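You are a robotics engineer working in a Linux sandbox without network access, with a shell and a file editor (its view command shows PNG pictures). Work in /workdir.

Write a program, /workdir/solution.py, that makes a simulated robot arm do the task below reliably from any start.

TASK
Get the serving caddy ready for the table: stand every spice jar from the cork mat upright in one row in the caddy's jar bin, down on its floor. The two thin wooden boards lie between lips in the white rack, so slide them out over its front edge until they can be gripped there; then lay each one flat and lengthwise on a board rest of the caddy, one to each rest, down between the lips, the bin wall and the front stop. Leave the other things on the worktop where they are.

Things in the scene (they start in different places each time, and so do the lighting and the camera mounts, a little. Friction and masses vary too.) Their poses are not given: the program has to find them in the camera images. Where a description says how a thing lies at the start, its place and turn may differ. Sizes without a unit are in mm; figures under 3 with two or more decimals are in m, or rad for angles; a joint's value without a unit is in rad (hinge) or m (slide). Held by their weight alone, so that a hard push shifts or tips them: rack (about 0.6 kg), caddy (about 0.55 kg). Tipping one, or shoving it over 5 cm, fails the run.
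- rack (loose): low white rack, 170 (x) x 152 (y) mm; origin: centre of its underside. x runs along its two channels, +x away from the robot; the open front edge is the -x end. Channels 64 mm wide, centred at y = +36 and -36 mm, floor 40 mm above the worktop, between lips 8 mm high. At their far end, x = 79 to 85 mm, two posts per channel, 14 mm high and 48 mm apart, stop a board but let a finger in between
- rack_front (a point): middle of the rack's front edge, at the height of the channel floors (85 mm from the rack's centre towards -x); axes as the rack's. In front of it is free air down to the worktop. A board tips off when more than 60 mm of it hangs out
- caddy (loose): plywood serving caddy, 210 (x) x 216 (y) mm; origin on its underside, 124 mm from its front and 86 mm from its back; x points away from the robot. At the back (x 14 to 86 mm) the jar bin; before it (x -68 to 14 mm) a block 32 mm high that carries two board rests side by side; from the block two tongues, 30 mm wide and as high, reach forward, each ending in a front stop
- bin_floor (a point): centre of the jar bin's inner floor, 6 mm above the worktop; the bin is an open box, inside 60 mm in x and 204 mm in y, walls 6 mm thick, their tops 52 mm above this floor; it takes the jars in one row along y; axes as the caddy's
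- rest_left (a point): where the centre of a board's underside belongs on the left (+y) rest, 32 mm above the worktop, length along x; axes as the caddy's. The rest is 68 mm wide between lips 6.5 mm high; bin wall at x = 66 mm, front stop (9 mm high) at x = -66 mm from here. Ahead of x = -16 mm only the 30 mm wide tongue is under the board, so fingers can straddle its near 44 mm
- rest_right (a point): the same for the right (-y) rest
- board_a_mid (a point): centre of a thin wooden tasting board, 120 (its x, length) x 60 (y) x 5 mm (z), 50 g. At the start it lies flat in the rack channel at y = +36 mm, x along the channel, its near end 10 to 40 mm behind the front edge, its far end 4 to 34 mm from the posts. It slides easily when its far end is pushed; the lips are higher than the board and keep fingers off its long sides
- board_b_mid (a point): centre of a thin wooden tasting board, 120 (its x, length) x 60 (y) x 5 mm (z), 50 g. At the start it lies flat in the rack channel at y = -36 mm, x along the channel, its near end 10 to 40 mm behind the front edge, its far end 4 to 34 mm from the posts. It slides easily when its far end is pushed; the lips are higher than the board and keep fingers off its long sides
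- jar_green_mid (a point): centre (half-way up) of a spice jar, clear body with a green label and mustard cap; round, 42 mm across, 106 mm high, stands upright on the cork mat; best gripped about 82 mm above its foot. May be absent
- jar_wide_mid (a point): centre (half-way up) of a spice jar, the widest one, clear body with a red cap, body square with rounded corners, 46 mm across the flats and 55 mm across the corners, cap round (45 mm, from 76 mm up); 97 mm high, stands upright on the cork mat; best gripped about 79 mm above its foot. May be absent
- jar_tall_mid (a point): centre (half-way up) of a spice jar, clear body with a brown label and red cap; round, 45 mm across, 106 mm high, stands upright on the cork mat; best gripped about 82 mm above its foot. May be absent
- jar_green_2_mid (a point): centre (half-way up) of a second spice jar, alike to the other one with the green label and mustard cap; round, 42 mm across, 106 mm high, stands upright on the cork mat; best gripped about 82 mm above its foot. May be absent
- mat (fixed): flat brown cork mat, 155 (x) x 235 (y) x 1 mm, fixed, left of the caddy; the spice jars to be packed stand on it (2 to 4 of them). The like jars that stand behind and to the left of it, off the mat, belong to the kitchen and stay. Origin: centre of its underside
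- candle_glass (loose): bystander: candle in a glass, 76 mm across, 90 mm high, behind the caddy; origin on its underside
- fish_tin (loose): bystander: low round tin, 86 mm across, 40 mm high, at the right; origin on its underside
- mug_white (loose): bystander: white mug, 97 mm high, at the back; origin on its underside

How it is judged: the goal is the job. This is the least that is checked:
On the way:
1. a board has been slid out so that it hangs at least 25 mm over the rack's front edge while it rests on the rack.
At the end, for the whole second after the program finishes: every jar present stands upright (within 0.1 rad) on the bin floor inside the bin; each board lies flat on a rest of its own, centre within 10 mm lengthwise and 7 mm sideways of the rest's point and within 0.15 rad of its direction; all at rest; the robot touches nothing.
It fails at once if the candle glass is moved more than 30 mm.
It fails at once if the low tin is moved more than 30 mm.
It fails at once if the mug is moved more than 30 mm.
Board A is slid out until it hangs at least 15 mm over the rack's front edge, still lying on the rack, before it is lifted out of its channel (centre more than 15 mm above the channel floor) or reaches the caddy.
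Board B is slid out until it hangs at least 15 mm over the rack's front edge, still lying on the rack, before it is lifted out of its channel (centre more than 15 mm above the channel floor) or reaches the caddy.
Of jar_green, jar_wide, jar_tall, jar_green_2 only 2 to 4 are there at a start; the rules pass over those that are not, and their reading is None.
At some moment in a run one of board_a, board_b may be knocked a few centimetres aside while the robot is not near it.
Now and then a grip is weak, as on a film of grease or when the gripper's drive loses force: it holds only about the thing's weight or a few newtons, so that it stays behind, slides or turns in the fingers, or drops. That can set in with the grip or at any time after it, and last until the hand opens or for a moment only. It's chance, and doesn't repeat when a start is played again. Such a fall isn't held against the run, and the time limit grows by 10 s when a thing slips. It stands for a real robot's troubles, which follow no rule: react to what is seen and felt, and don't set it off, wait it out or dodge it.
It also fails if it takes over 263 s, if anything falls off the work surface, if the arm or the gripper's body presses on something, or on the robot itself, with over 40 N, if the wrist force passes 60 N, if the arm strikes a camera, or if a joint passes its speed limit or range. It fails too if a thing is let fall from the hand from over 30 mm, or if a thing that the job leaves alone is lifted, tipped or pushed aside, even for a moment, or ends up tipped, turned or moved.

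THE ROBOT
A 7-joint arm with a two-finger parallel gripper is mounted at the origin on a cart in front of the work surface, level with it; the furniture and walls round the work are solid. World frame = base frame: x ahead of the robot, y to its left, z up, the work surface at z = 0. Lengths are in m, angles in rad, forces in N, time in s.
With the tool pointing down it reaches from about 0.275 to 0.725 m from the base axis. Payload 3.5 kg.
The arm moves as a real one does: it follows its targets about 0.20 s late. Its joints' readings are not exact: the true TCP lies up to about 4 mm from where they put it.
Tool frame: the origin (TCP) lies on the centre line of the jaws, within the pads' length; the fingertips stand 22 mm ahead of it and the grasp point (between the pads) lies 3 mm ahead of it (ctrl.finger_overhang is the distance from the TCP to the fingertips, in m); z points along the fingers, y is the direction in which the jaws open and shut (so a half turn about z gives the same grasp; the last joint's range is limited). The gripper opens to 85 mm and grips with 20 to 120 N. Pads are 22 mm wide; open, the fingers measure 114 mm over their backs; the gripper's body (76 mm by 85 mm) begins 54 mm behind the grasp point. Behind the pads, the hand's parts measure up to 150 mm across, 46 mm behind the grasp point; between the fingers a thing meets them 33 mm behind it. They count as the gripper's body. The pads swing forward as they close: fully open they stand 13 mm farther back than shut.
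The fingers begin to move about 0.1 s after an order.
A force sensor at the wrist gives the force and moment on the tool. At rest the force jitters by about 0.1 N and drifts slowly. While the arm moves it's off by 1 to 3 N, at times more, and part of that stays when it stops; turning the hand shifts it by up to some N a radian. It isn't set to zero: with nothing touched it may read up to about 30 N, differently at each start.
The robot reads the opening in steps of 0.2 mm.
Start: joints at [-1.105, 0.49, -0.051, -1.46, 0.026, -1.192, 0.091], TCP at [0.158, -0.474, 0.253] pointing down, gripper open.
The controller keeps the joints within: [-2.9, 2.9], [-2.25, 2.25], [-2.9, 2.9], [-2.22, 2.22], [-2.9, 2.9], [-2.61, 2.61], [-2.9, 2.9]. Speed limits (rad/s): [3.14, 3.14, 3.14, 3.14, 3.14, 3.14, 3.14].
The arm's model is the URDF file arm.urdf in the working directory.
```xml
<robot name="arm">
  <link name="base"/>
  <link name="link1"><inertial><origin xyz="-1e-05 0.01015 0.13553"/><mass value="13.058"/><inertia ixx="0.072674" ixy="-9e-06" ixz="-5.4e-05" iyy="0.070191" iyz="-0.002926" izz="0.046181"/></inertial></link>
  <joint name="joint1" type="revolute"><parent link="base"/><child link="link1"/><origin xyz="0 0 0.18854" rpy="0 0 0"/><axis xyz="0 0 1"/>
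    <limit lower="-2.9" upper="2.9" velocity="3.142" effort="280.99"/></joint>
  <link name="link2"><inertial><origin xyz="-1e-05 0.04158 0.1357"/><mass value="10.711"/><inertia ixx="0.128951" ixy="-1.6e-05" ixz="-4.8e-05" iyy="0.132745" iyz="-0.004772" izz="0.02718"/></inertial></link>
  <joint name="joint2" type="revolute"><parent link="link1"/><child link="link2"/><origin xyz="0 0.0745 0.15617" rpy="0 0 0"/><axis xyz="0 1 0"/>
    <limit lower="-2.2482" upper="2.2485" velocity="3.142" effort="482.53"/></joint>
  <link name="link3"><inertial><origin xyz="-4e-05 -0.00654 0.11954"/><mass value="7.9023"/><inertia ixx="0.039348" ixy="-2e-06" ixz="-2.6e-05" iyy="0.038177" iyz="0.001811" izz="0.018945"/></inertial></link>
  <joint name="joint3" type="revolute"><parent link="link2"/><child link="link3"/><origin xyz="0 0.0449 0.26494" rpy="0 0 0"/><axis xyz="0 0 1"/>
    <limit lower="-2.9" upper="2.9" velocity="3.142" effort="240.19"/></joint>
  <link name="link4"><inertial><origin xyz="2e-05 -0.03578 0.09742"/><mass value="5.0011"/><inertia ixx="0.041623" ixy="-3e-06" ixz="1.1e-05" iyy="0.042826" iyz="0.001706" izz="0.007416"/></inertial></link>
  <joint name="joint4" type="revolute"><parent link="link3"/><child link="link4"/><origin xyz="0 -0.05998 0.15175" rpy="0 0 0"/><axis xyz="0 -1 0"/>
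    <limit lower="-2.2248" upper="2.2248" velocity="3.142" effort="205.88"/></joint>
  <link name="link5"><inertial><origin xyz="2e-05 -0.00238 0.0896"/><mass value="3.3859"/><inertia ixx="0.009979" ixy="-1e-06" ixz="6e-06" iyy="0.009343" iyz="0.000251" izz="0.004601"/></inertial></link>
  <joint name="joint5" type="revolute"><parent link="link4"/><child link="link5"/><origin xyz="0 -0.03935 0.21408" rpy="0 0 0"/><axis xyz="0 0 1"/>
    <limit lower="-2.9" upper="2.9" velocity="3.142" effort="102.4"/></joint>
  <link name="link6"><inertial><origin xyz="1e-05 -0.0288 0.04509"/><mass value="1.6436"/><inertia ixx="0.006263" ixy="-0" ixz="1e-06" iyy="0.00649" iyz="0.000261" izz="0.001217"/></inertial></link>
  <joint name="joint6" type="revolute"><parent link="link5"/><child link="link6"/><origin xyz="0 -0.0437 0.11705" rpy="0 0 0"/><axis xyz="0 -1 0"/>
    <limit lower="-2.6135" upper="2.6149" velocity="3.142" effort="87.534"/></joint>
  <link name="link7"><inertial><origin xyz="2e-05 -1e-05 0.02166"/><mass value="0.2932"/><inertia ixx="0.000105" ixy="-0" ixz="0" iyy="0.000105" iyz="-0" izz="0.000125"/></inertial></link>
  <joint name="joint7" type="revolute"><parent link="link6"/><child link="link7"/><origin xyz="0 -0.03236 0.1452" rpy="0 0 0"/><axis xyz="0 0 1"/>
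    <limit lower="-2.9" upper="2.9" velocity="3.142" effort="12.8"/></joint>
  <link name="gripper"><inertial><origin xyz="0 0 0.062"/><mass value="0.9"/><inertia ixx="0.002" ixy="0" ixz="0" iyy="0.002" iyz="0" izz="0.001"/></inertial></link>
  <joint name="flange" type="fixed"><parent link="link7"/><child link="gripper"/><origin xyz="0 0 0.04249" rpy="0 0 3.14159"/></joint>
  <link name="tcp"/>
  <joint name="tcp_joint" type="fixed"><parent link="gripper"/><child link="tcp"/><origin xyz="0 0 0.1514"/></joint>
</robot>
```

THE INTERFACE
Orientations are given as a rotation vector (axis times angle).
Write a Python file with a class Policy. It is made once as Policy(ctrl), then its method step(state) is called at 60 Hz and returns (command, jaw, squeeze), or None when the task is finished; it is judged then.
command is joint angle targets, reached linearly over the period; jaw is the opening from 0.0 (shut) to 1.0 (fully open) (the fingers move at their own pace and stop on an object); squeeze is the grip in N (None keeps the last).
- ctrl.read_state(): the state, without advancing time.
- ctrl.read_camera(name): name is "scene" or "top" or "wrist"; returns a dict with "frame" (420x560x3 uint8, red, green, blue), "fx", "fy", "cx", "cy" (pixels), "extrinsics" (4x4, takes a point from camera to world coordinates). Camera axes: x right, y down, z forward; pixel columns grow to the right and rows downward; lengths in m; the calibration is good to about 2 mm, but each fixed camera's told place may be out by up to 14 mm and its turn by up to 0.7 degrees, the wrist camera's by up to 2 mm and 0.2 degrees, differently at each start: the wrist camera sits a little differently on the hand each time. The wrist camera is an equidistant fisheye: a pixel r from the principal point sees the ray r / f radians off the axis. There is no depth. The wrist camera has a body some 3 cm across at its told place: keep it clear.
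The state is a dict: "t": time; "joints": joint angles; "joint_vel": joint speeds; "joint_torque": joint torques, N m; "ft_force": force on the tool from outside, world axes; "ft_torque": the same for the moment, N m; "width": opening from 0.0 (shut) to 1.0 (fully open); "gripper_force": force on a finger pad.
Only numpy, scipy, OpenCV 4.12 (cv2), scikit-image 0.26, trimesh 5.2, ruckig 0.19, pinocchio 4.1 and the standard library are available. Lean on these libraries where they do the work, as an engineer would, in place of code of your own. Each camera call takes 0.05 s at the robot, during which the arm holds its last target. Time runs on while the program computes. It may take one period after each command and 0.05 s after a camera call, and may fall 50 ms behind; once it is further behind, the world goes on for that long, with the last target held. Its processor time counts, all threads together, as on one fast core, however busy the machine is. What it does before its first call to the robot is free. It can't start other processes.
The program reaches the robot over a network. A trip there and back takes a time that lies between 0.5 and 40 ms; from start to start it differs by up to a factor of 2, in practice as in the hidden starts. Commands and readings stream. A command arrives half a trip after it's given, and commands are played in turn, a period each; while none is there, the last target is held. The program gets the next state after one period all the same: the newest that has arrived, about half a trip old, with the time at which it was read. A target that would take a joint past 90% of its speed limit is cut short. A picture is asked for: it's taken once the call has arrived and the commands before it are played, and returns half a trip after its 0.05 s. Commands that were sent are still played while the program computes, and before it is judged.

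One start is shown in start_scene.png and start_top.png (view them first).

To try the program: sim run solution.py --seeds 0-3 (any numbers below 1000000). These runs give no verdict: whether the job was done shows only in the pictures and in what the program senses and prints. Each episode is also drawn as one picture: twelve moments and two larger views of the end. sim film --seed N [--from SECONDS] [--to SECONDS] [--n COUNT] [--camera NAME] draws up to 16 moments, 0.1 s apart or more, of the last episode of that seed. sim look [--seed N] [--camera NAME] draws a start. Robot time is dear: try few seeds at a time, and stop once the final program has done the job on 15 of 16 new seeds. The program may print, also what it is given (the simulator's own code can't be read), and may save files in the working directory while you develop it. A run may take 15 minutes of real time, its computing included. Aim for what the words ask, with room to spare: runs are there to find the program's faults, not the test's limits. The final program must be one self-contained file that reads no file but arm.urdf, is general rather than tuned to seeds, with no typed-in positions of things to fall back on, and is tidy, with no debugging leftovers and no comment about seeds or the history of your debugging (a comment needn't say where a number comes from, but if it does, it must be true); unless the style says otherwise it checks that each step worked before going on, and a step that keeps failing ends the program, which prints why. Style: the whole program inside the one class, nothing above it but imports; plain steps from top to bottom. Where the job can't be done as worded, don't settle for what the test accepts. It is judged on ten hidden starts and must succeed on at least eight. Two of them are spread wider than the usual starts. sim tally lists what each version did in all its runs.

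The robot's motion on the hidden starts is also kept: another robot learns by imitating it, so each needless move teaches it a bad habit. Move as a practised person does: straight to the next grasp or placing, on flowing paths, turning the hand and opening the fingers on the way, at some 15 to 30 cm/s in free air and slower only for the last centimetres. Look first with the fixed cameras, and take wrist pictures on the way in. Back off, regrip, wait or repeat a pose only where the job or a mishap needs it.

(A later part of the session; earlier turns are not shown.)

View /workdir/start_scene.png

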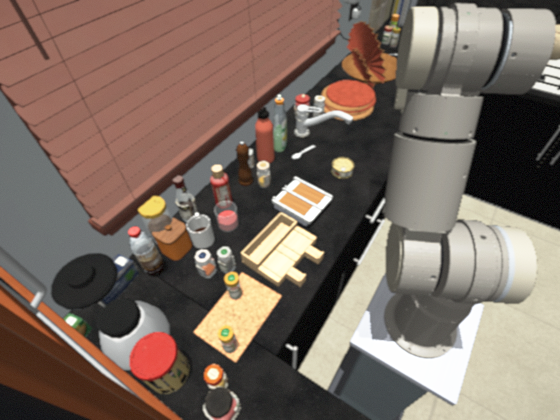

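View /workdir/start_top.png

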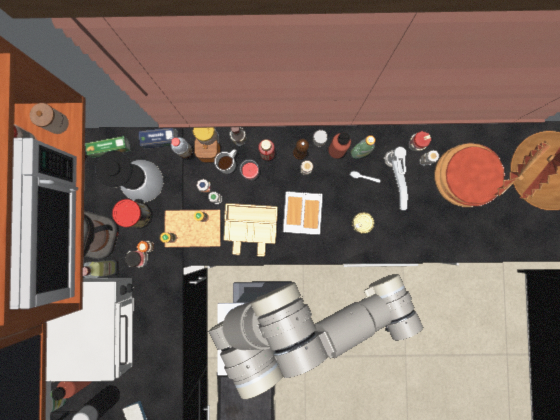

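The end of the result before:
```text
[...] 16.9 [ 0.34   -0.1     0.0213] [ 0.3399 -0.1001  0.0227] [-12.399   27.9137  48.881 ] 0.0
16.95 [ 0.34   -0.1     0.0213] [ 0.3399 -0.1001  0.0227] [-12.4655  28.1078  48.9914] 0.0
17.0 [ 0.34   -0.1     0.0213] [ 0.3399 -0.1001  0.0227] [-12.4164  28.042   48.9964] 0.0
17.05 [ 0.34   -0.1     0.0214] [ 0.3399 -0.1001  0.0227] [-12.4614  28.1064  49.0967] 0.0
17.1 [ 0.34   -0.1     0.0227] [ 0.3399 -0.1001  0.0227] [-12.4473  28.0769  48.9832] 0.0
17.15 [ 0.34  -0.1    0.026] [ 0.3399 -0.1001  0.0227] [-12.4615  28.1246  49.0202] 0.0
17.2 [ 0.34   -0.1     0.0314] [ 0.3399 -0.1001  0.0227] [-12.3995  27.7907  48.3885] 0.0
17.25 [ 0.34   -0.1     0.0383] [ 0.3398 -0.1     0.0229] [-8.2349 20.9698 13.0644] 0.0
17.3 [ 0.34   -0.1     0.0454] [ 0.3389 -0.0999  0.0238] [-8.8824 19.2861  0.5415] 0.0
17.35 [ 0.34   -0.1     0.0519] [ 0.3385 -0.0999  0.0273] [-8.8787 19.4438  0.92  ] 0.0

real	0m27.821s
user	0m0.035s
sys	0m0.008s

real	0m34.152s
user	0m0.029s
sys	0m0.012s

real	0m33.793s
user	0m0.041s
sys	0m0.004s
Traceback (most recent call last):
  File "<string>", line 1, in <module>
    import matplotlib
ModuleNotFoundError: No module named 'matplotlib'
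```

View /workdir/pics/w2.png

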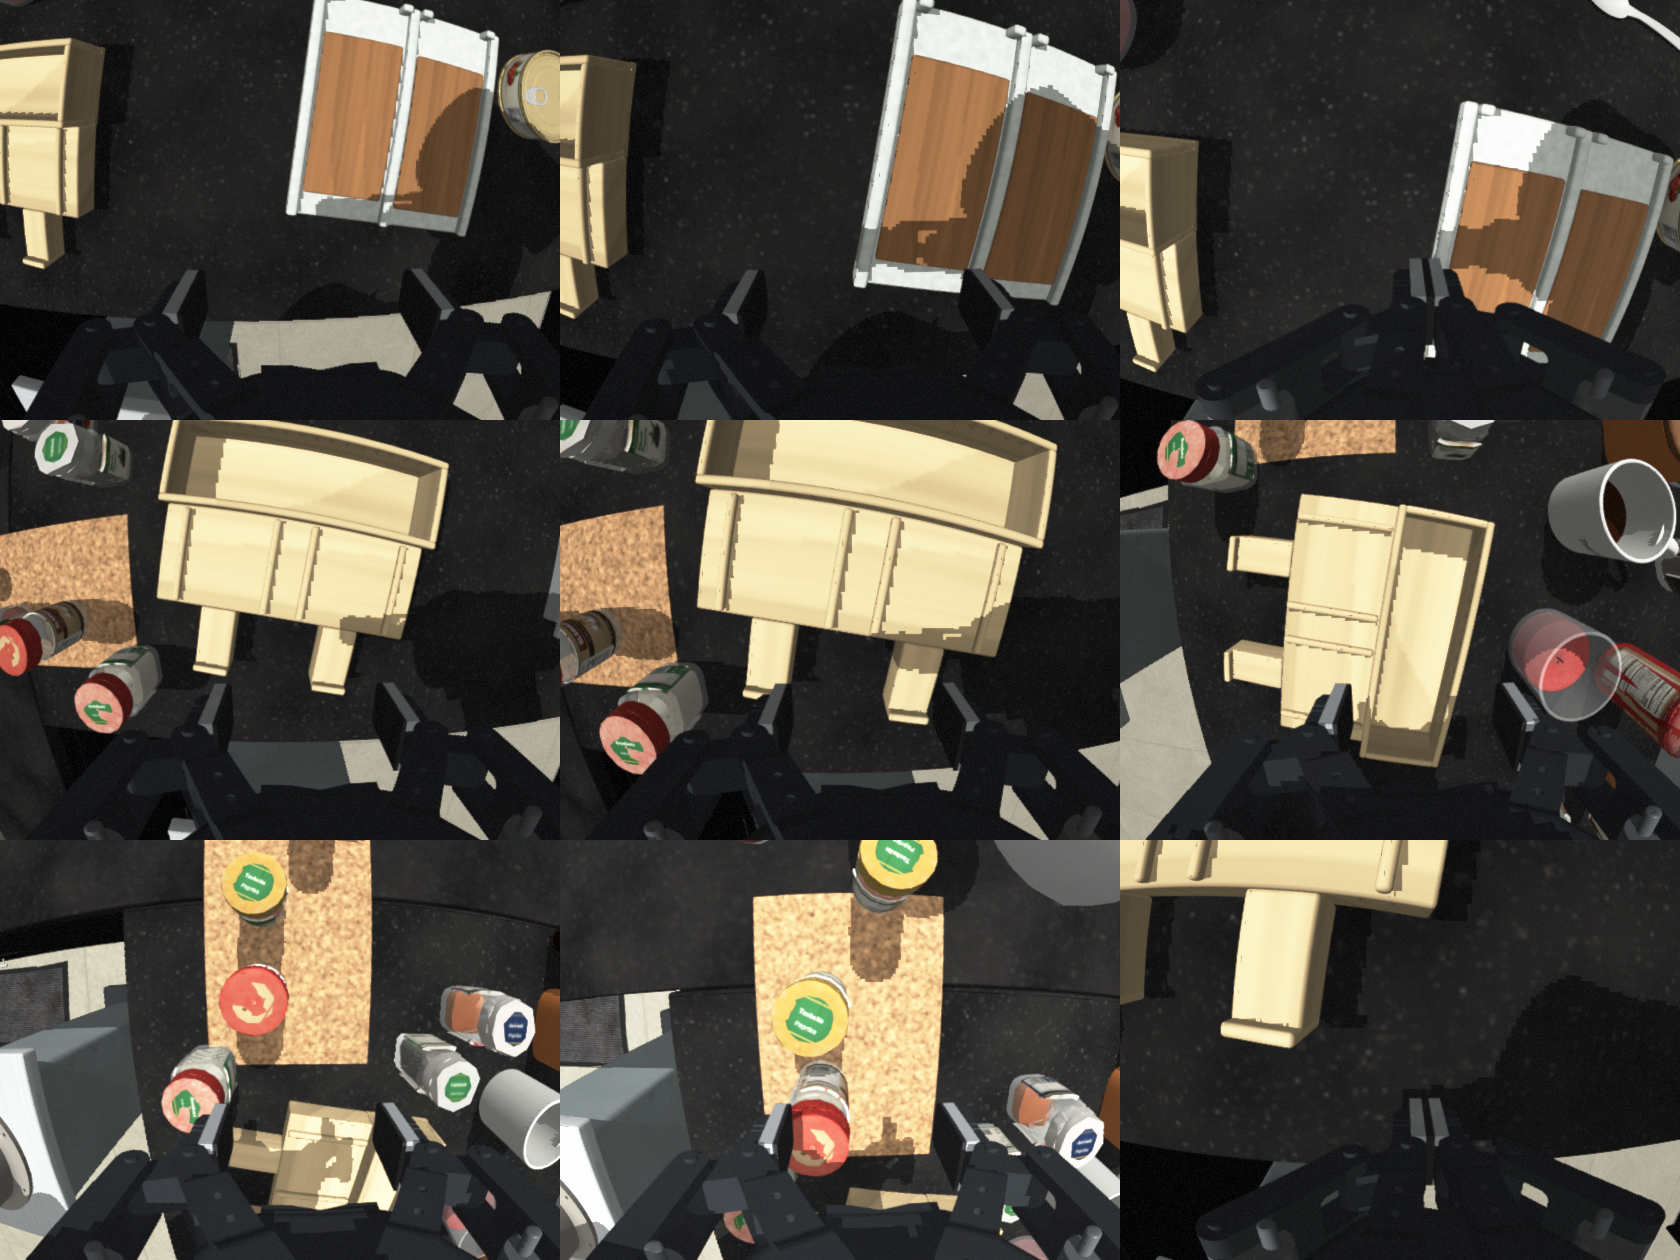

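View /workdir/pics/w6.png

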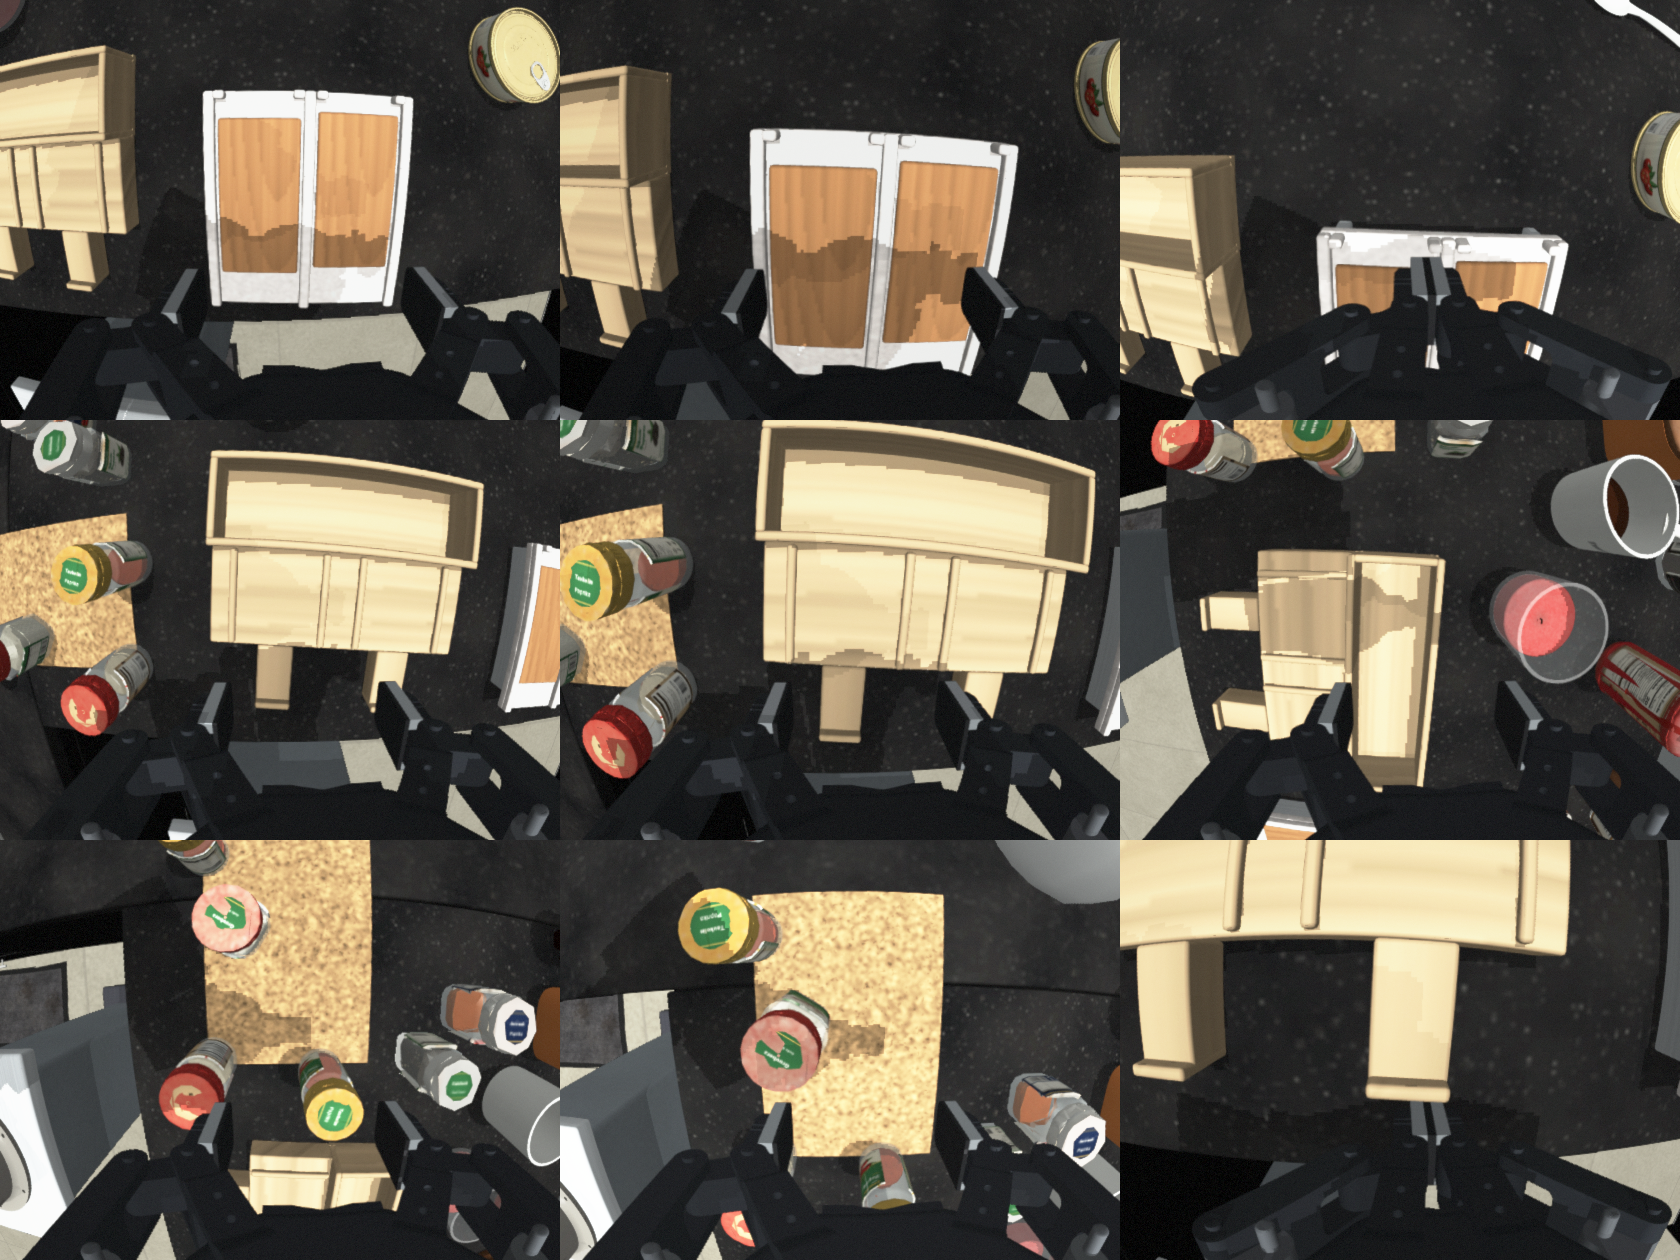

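```bash
cd /workdir; cat > dev/lib.py <<'E'
import pickle,cv2,numpy as np, pinocchio as pin
np.set_printoptions(precision=4,suppress=True,linewidth=170)
def proj(c,P,fish):
    E=c['extrinsics'];p=(P-E[:3,3])@E[:3,:3]
    if fish:
        r=np.hypot(p[...,0],p[...,1])+1e-12;k=np.arctan2(r,p[...,2])/r
    else:k=1/p[...,2]
    return np.stack([p[...,0]*k*c['fx']+c['cx'],p[...,1]*k*c['fy']+c['cy']],-1)
def rect(c,ctr,half,z,res,fish=True):
    X,Y=np.meshgrid(np.arange(ctr[0]+half,ctr[0]-half,-res),np.arange(ctr[1]+half,ctr[1]-half,-res),indexing='ij')
    uv=proj(c,np.stack([X,Y,0*X+z],-1),fish).astype('f4')
    return cv2.remap(c['frame'],uv,None,cv2.INTER_CUBIC)
def grid(L,n):
    L=list(L)
    while len(L)%n: L.append(L[0]*0)
    return np.vstack([np.hstack(L[i:i+n]) for i in range(0,len(L),n)])
def save(n,im): cv2.imwrite(f'pics/{n}.png',np.ascontiguousarray(im[...,::-1]))
def load(n): return pickle.load(open(f'data/{n}.pkl','rb'))
E
cat > dev/v3.py <<'E'
from lib import *
m=pin.buildModelFromUrdf('arm.urdf');D=m.createData();f=m.getFrameId('tcp')
out=[]
for s in (0,1,5,8):
    d=load(f'start{s}');c=d['wrist']
    pin.framesForwardKinematics(m,D,d['st']['joints']);T=D.oMf[f].homogeneous
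    print((np.linalg.inv(T)@c['extrinsics'])[:3,3])
    im=cv2.resize(c['frame'],None,fx=6,fy=6,interpolation=cv2.INTER_CUBIC)
    im=(255*(im/255.)**.6).astype('u1')
    for sy in(-1,1):
        P=np.array([[.011,.0425,-.0285],[.011,.0425,.009],[-.011,.0425,.009],[-.011,.0425,-.0285]])*[1,sy,1]
        uv=proj(c,P@T[:3,:3].T+T[:3,3],True);cv2.polylines(im,[((uv+.5)*6).astype('i4')],False,(255,0,0))
    out+= [im[255*6:350*6,150*6:225*6],im[255*6:350*6,385*6:460*6]]
save('a',grid(out,4))
P=load('sv6')[0];Q=load('sv2')[0]
z=lambda im,u,v,h,k:cv2.resize(im[v-h:v+h,u-h:u+h],None,fx=k,fy=k,interpolation=cv2.INTER_CUBIC)
save('b',grid([z(P[10]['frame'],222,205,70,4),z(P[9]['frame'],230,80,70,4),z(Q[6]['frame'],115,270,70,4),z(Q[7]['frame'],90,300,70,4),z(P[5]['frame'],260,260,70,4),z(P[6]['frame'],490,200,70,4)],3))
# lag
L=load('sv6')[1];t=np.array([l[0]['t'] for l in L]);print(np.unique(np.round(np.diff(t),3),return_counts=True))
for st,p,x,q,j in L[0:140:5]: print(round(st['t'],3),p[:3],x,st['ft_force'],st['ft_torque'])
for st,p,x,q,j in L[170:290:3]: print(round(st['t'],3),j,st['width'],st['gripper_force'])
E
PYTHONPATH=dev python dev/v3.py
```

View /workdir/pics/a.png

View /workdir/pics/b.png

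```text
Traceback (most recent call last):
  File "/workdir/dev/v3.py", line 1, in <module>
    from lib import *
  File "/workdir/dev/lib.py", line 1, in <module>
    import pickle,cv2,numpy as np, pinocchio as pin
ModuleNotFoundError: No module named 'cv2'
```

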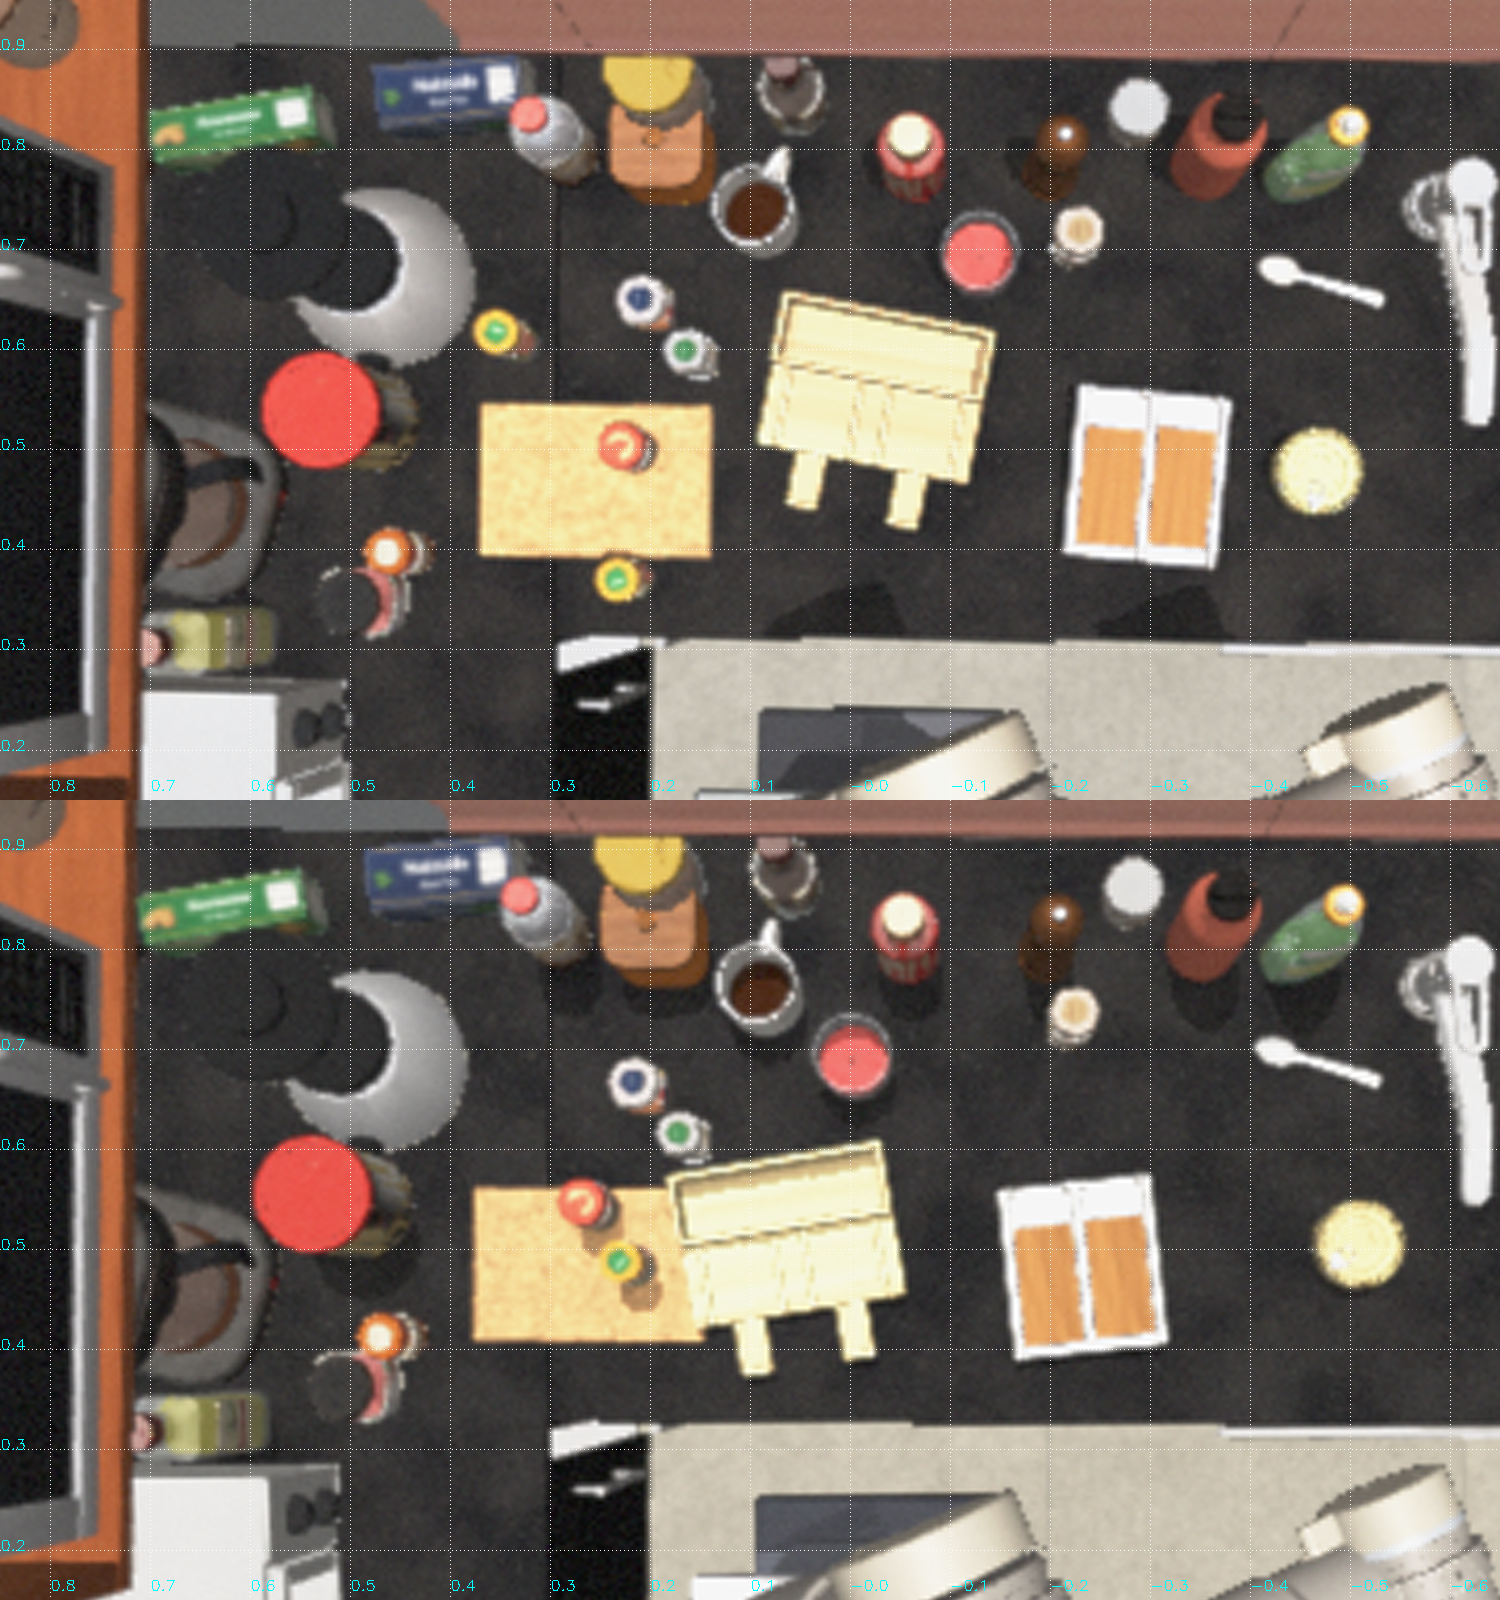

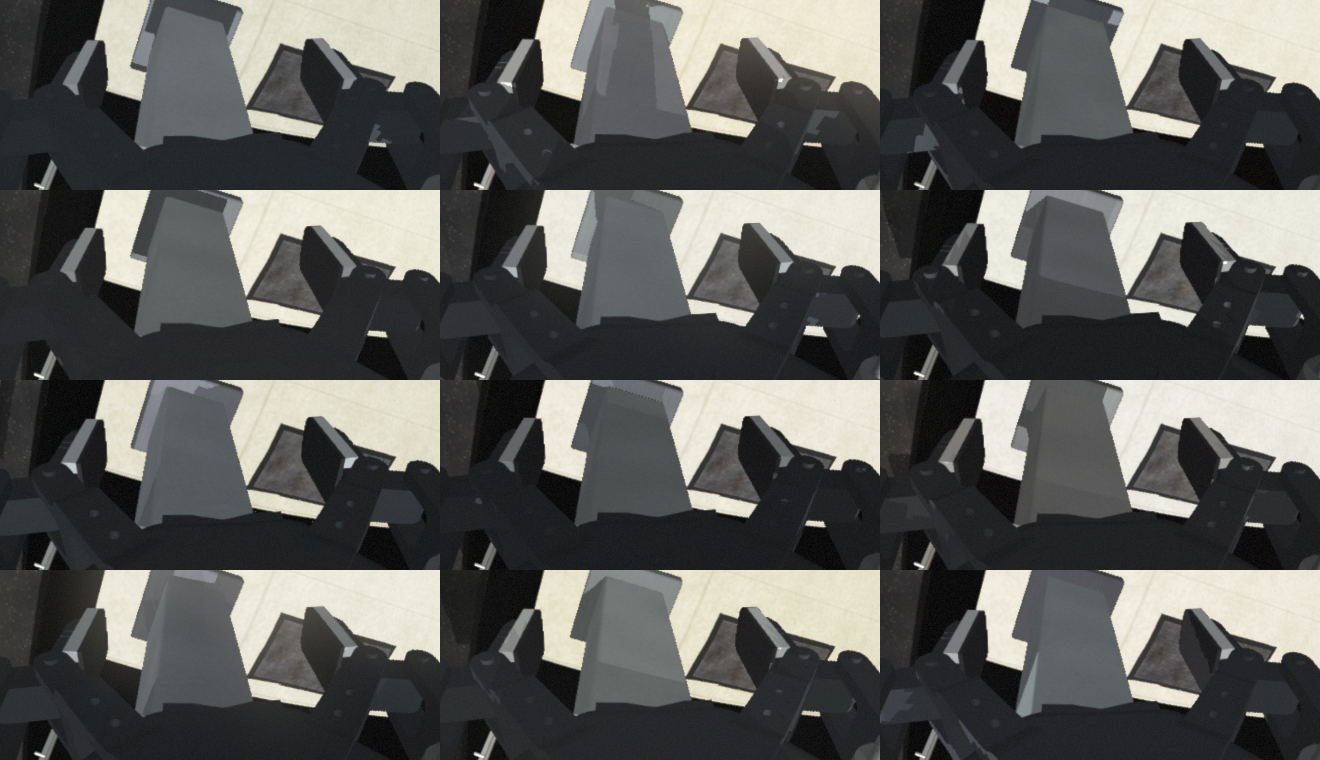

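```bash
cd /workdir; python dev/v3.py
```

View /workdir/pics/a.png

View /workdir/pics/b.png

```text
[ 0.0718 -0.0111 -0.1202]
[ 0.0718 -0.0111 -0.1202]
[ 0.0718 -0.0111 -0.1202]
[ 0.0718 -0.0111 -0.1202]
(array([0.017, 0.067, 0.075, 0.167]), array([1034,    7,    2,    1]))
0.0 [ 0.1576 -0.4715  0.251 ] [ 0.1576 -0.4715  0.251 ] [-7.5012 18.9566  2.1203] [ 0.5892  0.2935 -0.5386]
0.233 [ 0.1581 -0.4711  0.2509] [ 0.1576 -0.4715  0.2511] [-7.7477 18.8839  2.3627] [ 0.5725  0.2856 -0.5307]
0.317 [ 0.1605 -0.4696  0.2502] [ 0.1575 -0.4715  0.2511] [-7.5746 18.471   2.1321] [ 0.573   0.3092 -0.541 ]
0.4 [ 0.1658 -0.4661  0.2487] [ 0.158  -0.4706  0.2507] [-7.5937 19.1149  2.002 ] [ 0.6001  0.3119 -0.5595]
0.483 [ 0.1748 -0.4604  0.2461] [ 0.1601 -0.4693  0.2501] [-8.2092 18.0066  1.4543] [ 0.5604  0.3367 -0.54  ]
0.567 [ 0.1875 -0.4522  0.2424] [ 0.1649 -0.4665  0.2487] [-7.8343 18.4931  2.2292] [ 0.5663  0.3576 -0.5553]
0.65 [ 0.204  -0.4416  0.2377] [ 0.1728 -0.4617  0.2465] [-8.0985 18.6768  1.6143] [ 0.5703  0.3512 -0.5697]
0.733 [ 0.2238 -0.4289  0.232 ] [ 0.1842 -0.4546  0.2433] [-8.2742 18.5671  4.4554] [ 0.565   0.3512 -0.5868]
0.817 [ 0.2463 -0.4145  0.2256] [ 0.1989 -0.4453  0.2392] [-9.7861 18.2415  3.0475] [ 0.5455  0.3533 -0.6009]
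0.9 [ 0.2707 -0.3988  0.2186] [ 0.2169 -0.4341  0.2342] [-6.9634 18.5402  1.8784] [ 0.5425  0.3408 -0.6481]
0.983 [ 0.2962 -0.3824  0.2113] [ 0.2378 -0.4212  0.2293] [-9.9586 19.7453  2.2673] [ 0.5496  0.3441 -0.6703]
1.067 [ 0.3218 -0.3659  0.2039] [ 0.261  -0.407   0.2235] [-8.7533 17.6667  0.8581] [ 0.5505  0.3167 -0.7034]
1.15 [ 0.3465 -0.3501  0.1968] [ 0.2852 -0.3917  0.2167] [-3.444  19.3106  3.6688] [ 0.5493  0.3265 -0.7216]
1.233 [ 0.3695 -0.3353  0.1902] [ 0.3099 -0.376   0.2095] [-2.8856 18.36    2.4281] [ 0.5097  0.2848 -0.7254]
1.317 [ 0.3899 -0.3222  0.1844] [ 0.3331 -0.3591  0.2015] [-5.2054 19.7403  2.4361] [ 0.5664  0.3134 -0.726 ]
1.4 [ 0.407  -0.3112  0.1795] [ 0.356  -0.344   0.1947] [-8.0596 19.1438  1.5362] [ 0.5467  0.2843 -0.7238]
1.483 [ 0.4205 -0.3025  0.1756] [ 0.3772 -0.3304  0.1886] [-8.0335 18.5021  2.2629] [ 0.5412  0.273  -0.7236]
1.567 [ 0.4302 -0.2963  0.1728] [ 0.3954 -0.3183  0.1832] [-6.4165 16.0398  4.076 ] [ 0.5463  0.2408 -0.6784]
1.65 [ 0.4363 -0.2924  0.1711] [ 0.4103 -0.3082  0.1787] [-8.9306 19.1465  2.6236] [ 0.5528  0.2453 -0.6723]
1.733 [ 0.4392 -0.2905  0.1702] [ 0.4216 -0.3005  0.1752] [-7.7724 19.4358  2.4935] [ 0.5229  0.2576 -0.661 ]
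1.817 [ 0.44 -0.29  0.17] [ 0.4298 -0.2953  0.1728] [-7.82   19.5175  1.7064] [ 0.5364  0.2395 -0.6652]
1.958 [ 0.4402 -0.29    0.1695] [ 0.4368 -0.2917  0.1709] [-7.9614 18.965   1.4856] [ 0.5169  0.2685 -0.6544]
2.042 [ 0.4424 -0.29    0.1627] [ 0.4383 -0.2911  0.1705] [-8.1264 18.898   2.2478] [ 0.5069  0.2782 -0.6519]
2.125 [ 0.4475 -0.29    0.1474] [ 0.4396 -0.2909  0.1692] [-8.765  19.5302  2.9278] [ 0.5227  0.3311 -0.6584]
2.208 [ 0.4537 -0.29    0.129 ] [ 0.4428 -0.2911  0.1635] [-8.4787 19.1206  1.4579] [ 0.4965  0.3076 -0.626 ]
2.292 [ 0.4583 -0.29    0.1152] [ 0.4471 -0.2908  0.1513] [-8.1531 19.3829  3.0471] [ 0.5025  0.2977 -0.6497]
2.375 [ 0.4599 -0.29    0.1102] [ 0.4512 -0.29    0.1355] [-9.1431 19.5153  0.9481] [ 0.5118  0.2847 -0.6516]
2.458 [ 0.46 -0.29  0.11] [ 0.4543 -0.2894  0.1221] [-7.6951 18.7265  1.5654] [ 0.5031  0.2649 -0.641 ]
3.092 0 0.9840749414519906 0.0
3.142 0 0.9093676814988291 0.0
3.192 0 0.8295081967213115 0.0
3.242 0 0.7470725995316159 0.0
3.292 0 0.6620608899297423 0.0
3.342 0 0.5744730679156909 0.0
3.392 0 0.48430913348946136 0.0
3.442 0 0.3915690866510539 0.0
3.492 0 0.29882903981264636 0.0
3.542 0 0.20608899297423888 0.0
3.592 0 0.1133489461358314 0.0
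3.642 0 0.02576112412177986 0.0
3.692 0 0.0 0.0
3.742 0 0.0 0.0
3.792 0 0.0 0.0
3.842 0 0.0 0.0
3.892 0 0.0 0.0
3.942 0 0.0 0.0
3.992 0 0.0 0.0
4.042 0 0.0 0.0
4.092 0 0.0 0.0
4.142 0 0.0 0.0
4.192 0 0.0 0.0
4.242 0 0.0 0.0
4.292 0 0.0 0.0
4.342 0 0.0 0.0
4.392 0 0.0 0.0
4.442 0 0.0 0.0
4.542 0.75 0.0 0.0
4.592 0.75 0.0 0.0
4.642 0.75 0.015456674473067915 0.0
4.692 0.75 0.09789227166276347 0.0
4.742 0.75 0.18548009367681498 0.0
4.792 0.75 0.2730679156908665 0.0
4.842 0.75 0.36065573770491804 0.0
4.892 0.75 0.44824355971896956 0.0
4.942 0.75 0.535831381733021 0.0
4.992 0.75 0.6234192037470726 0.0
5.042 0.75 0.7084309133489461 0.0
5.092 0.75 0.749648711943794 0.0
```

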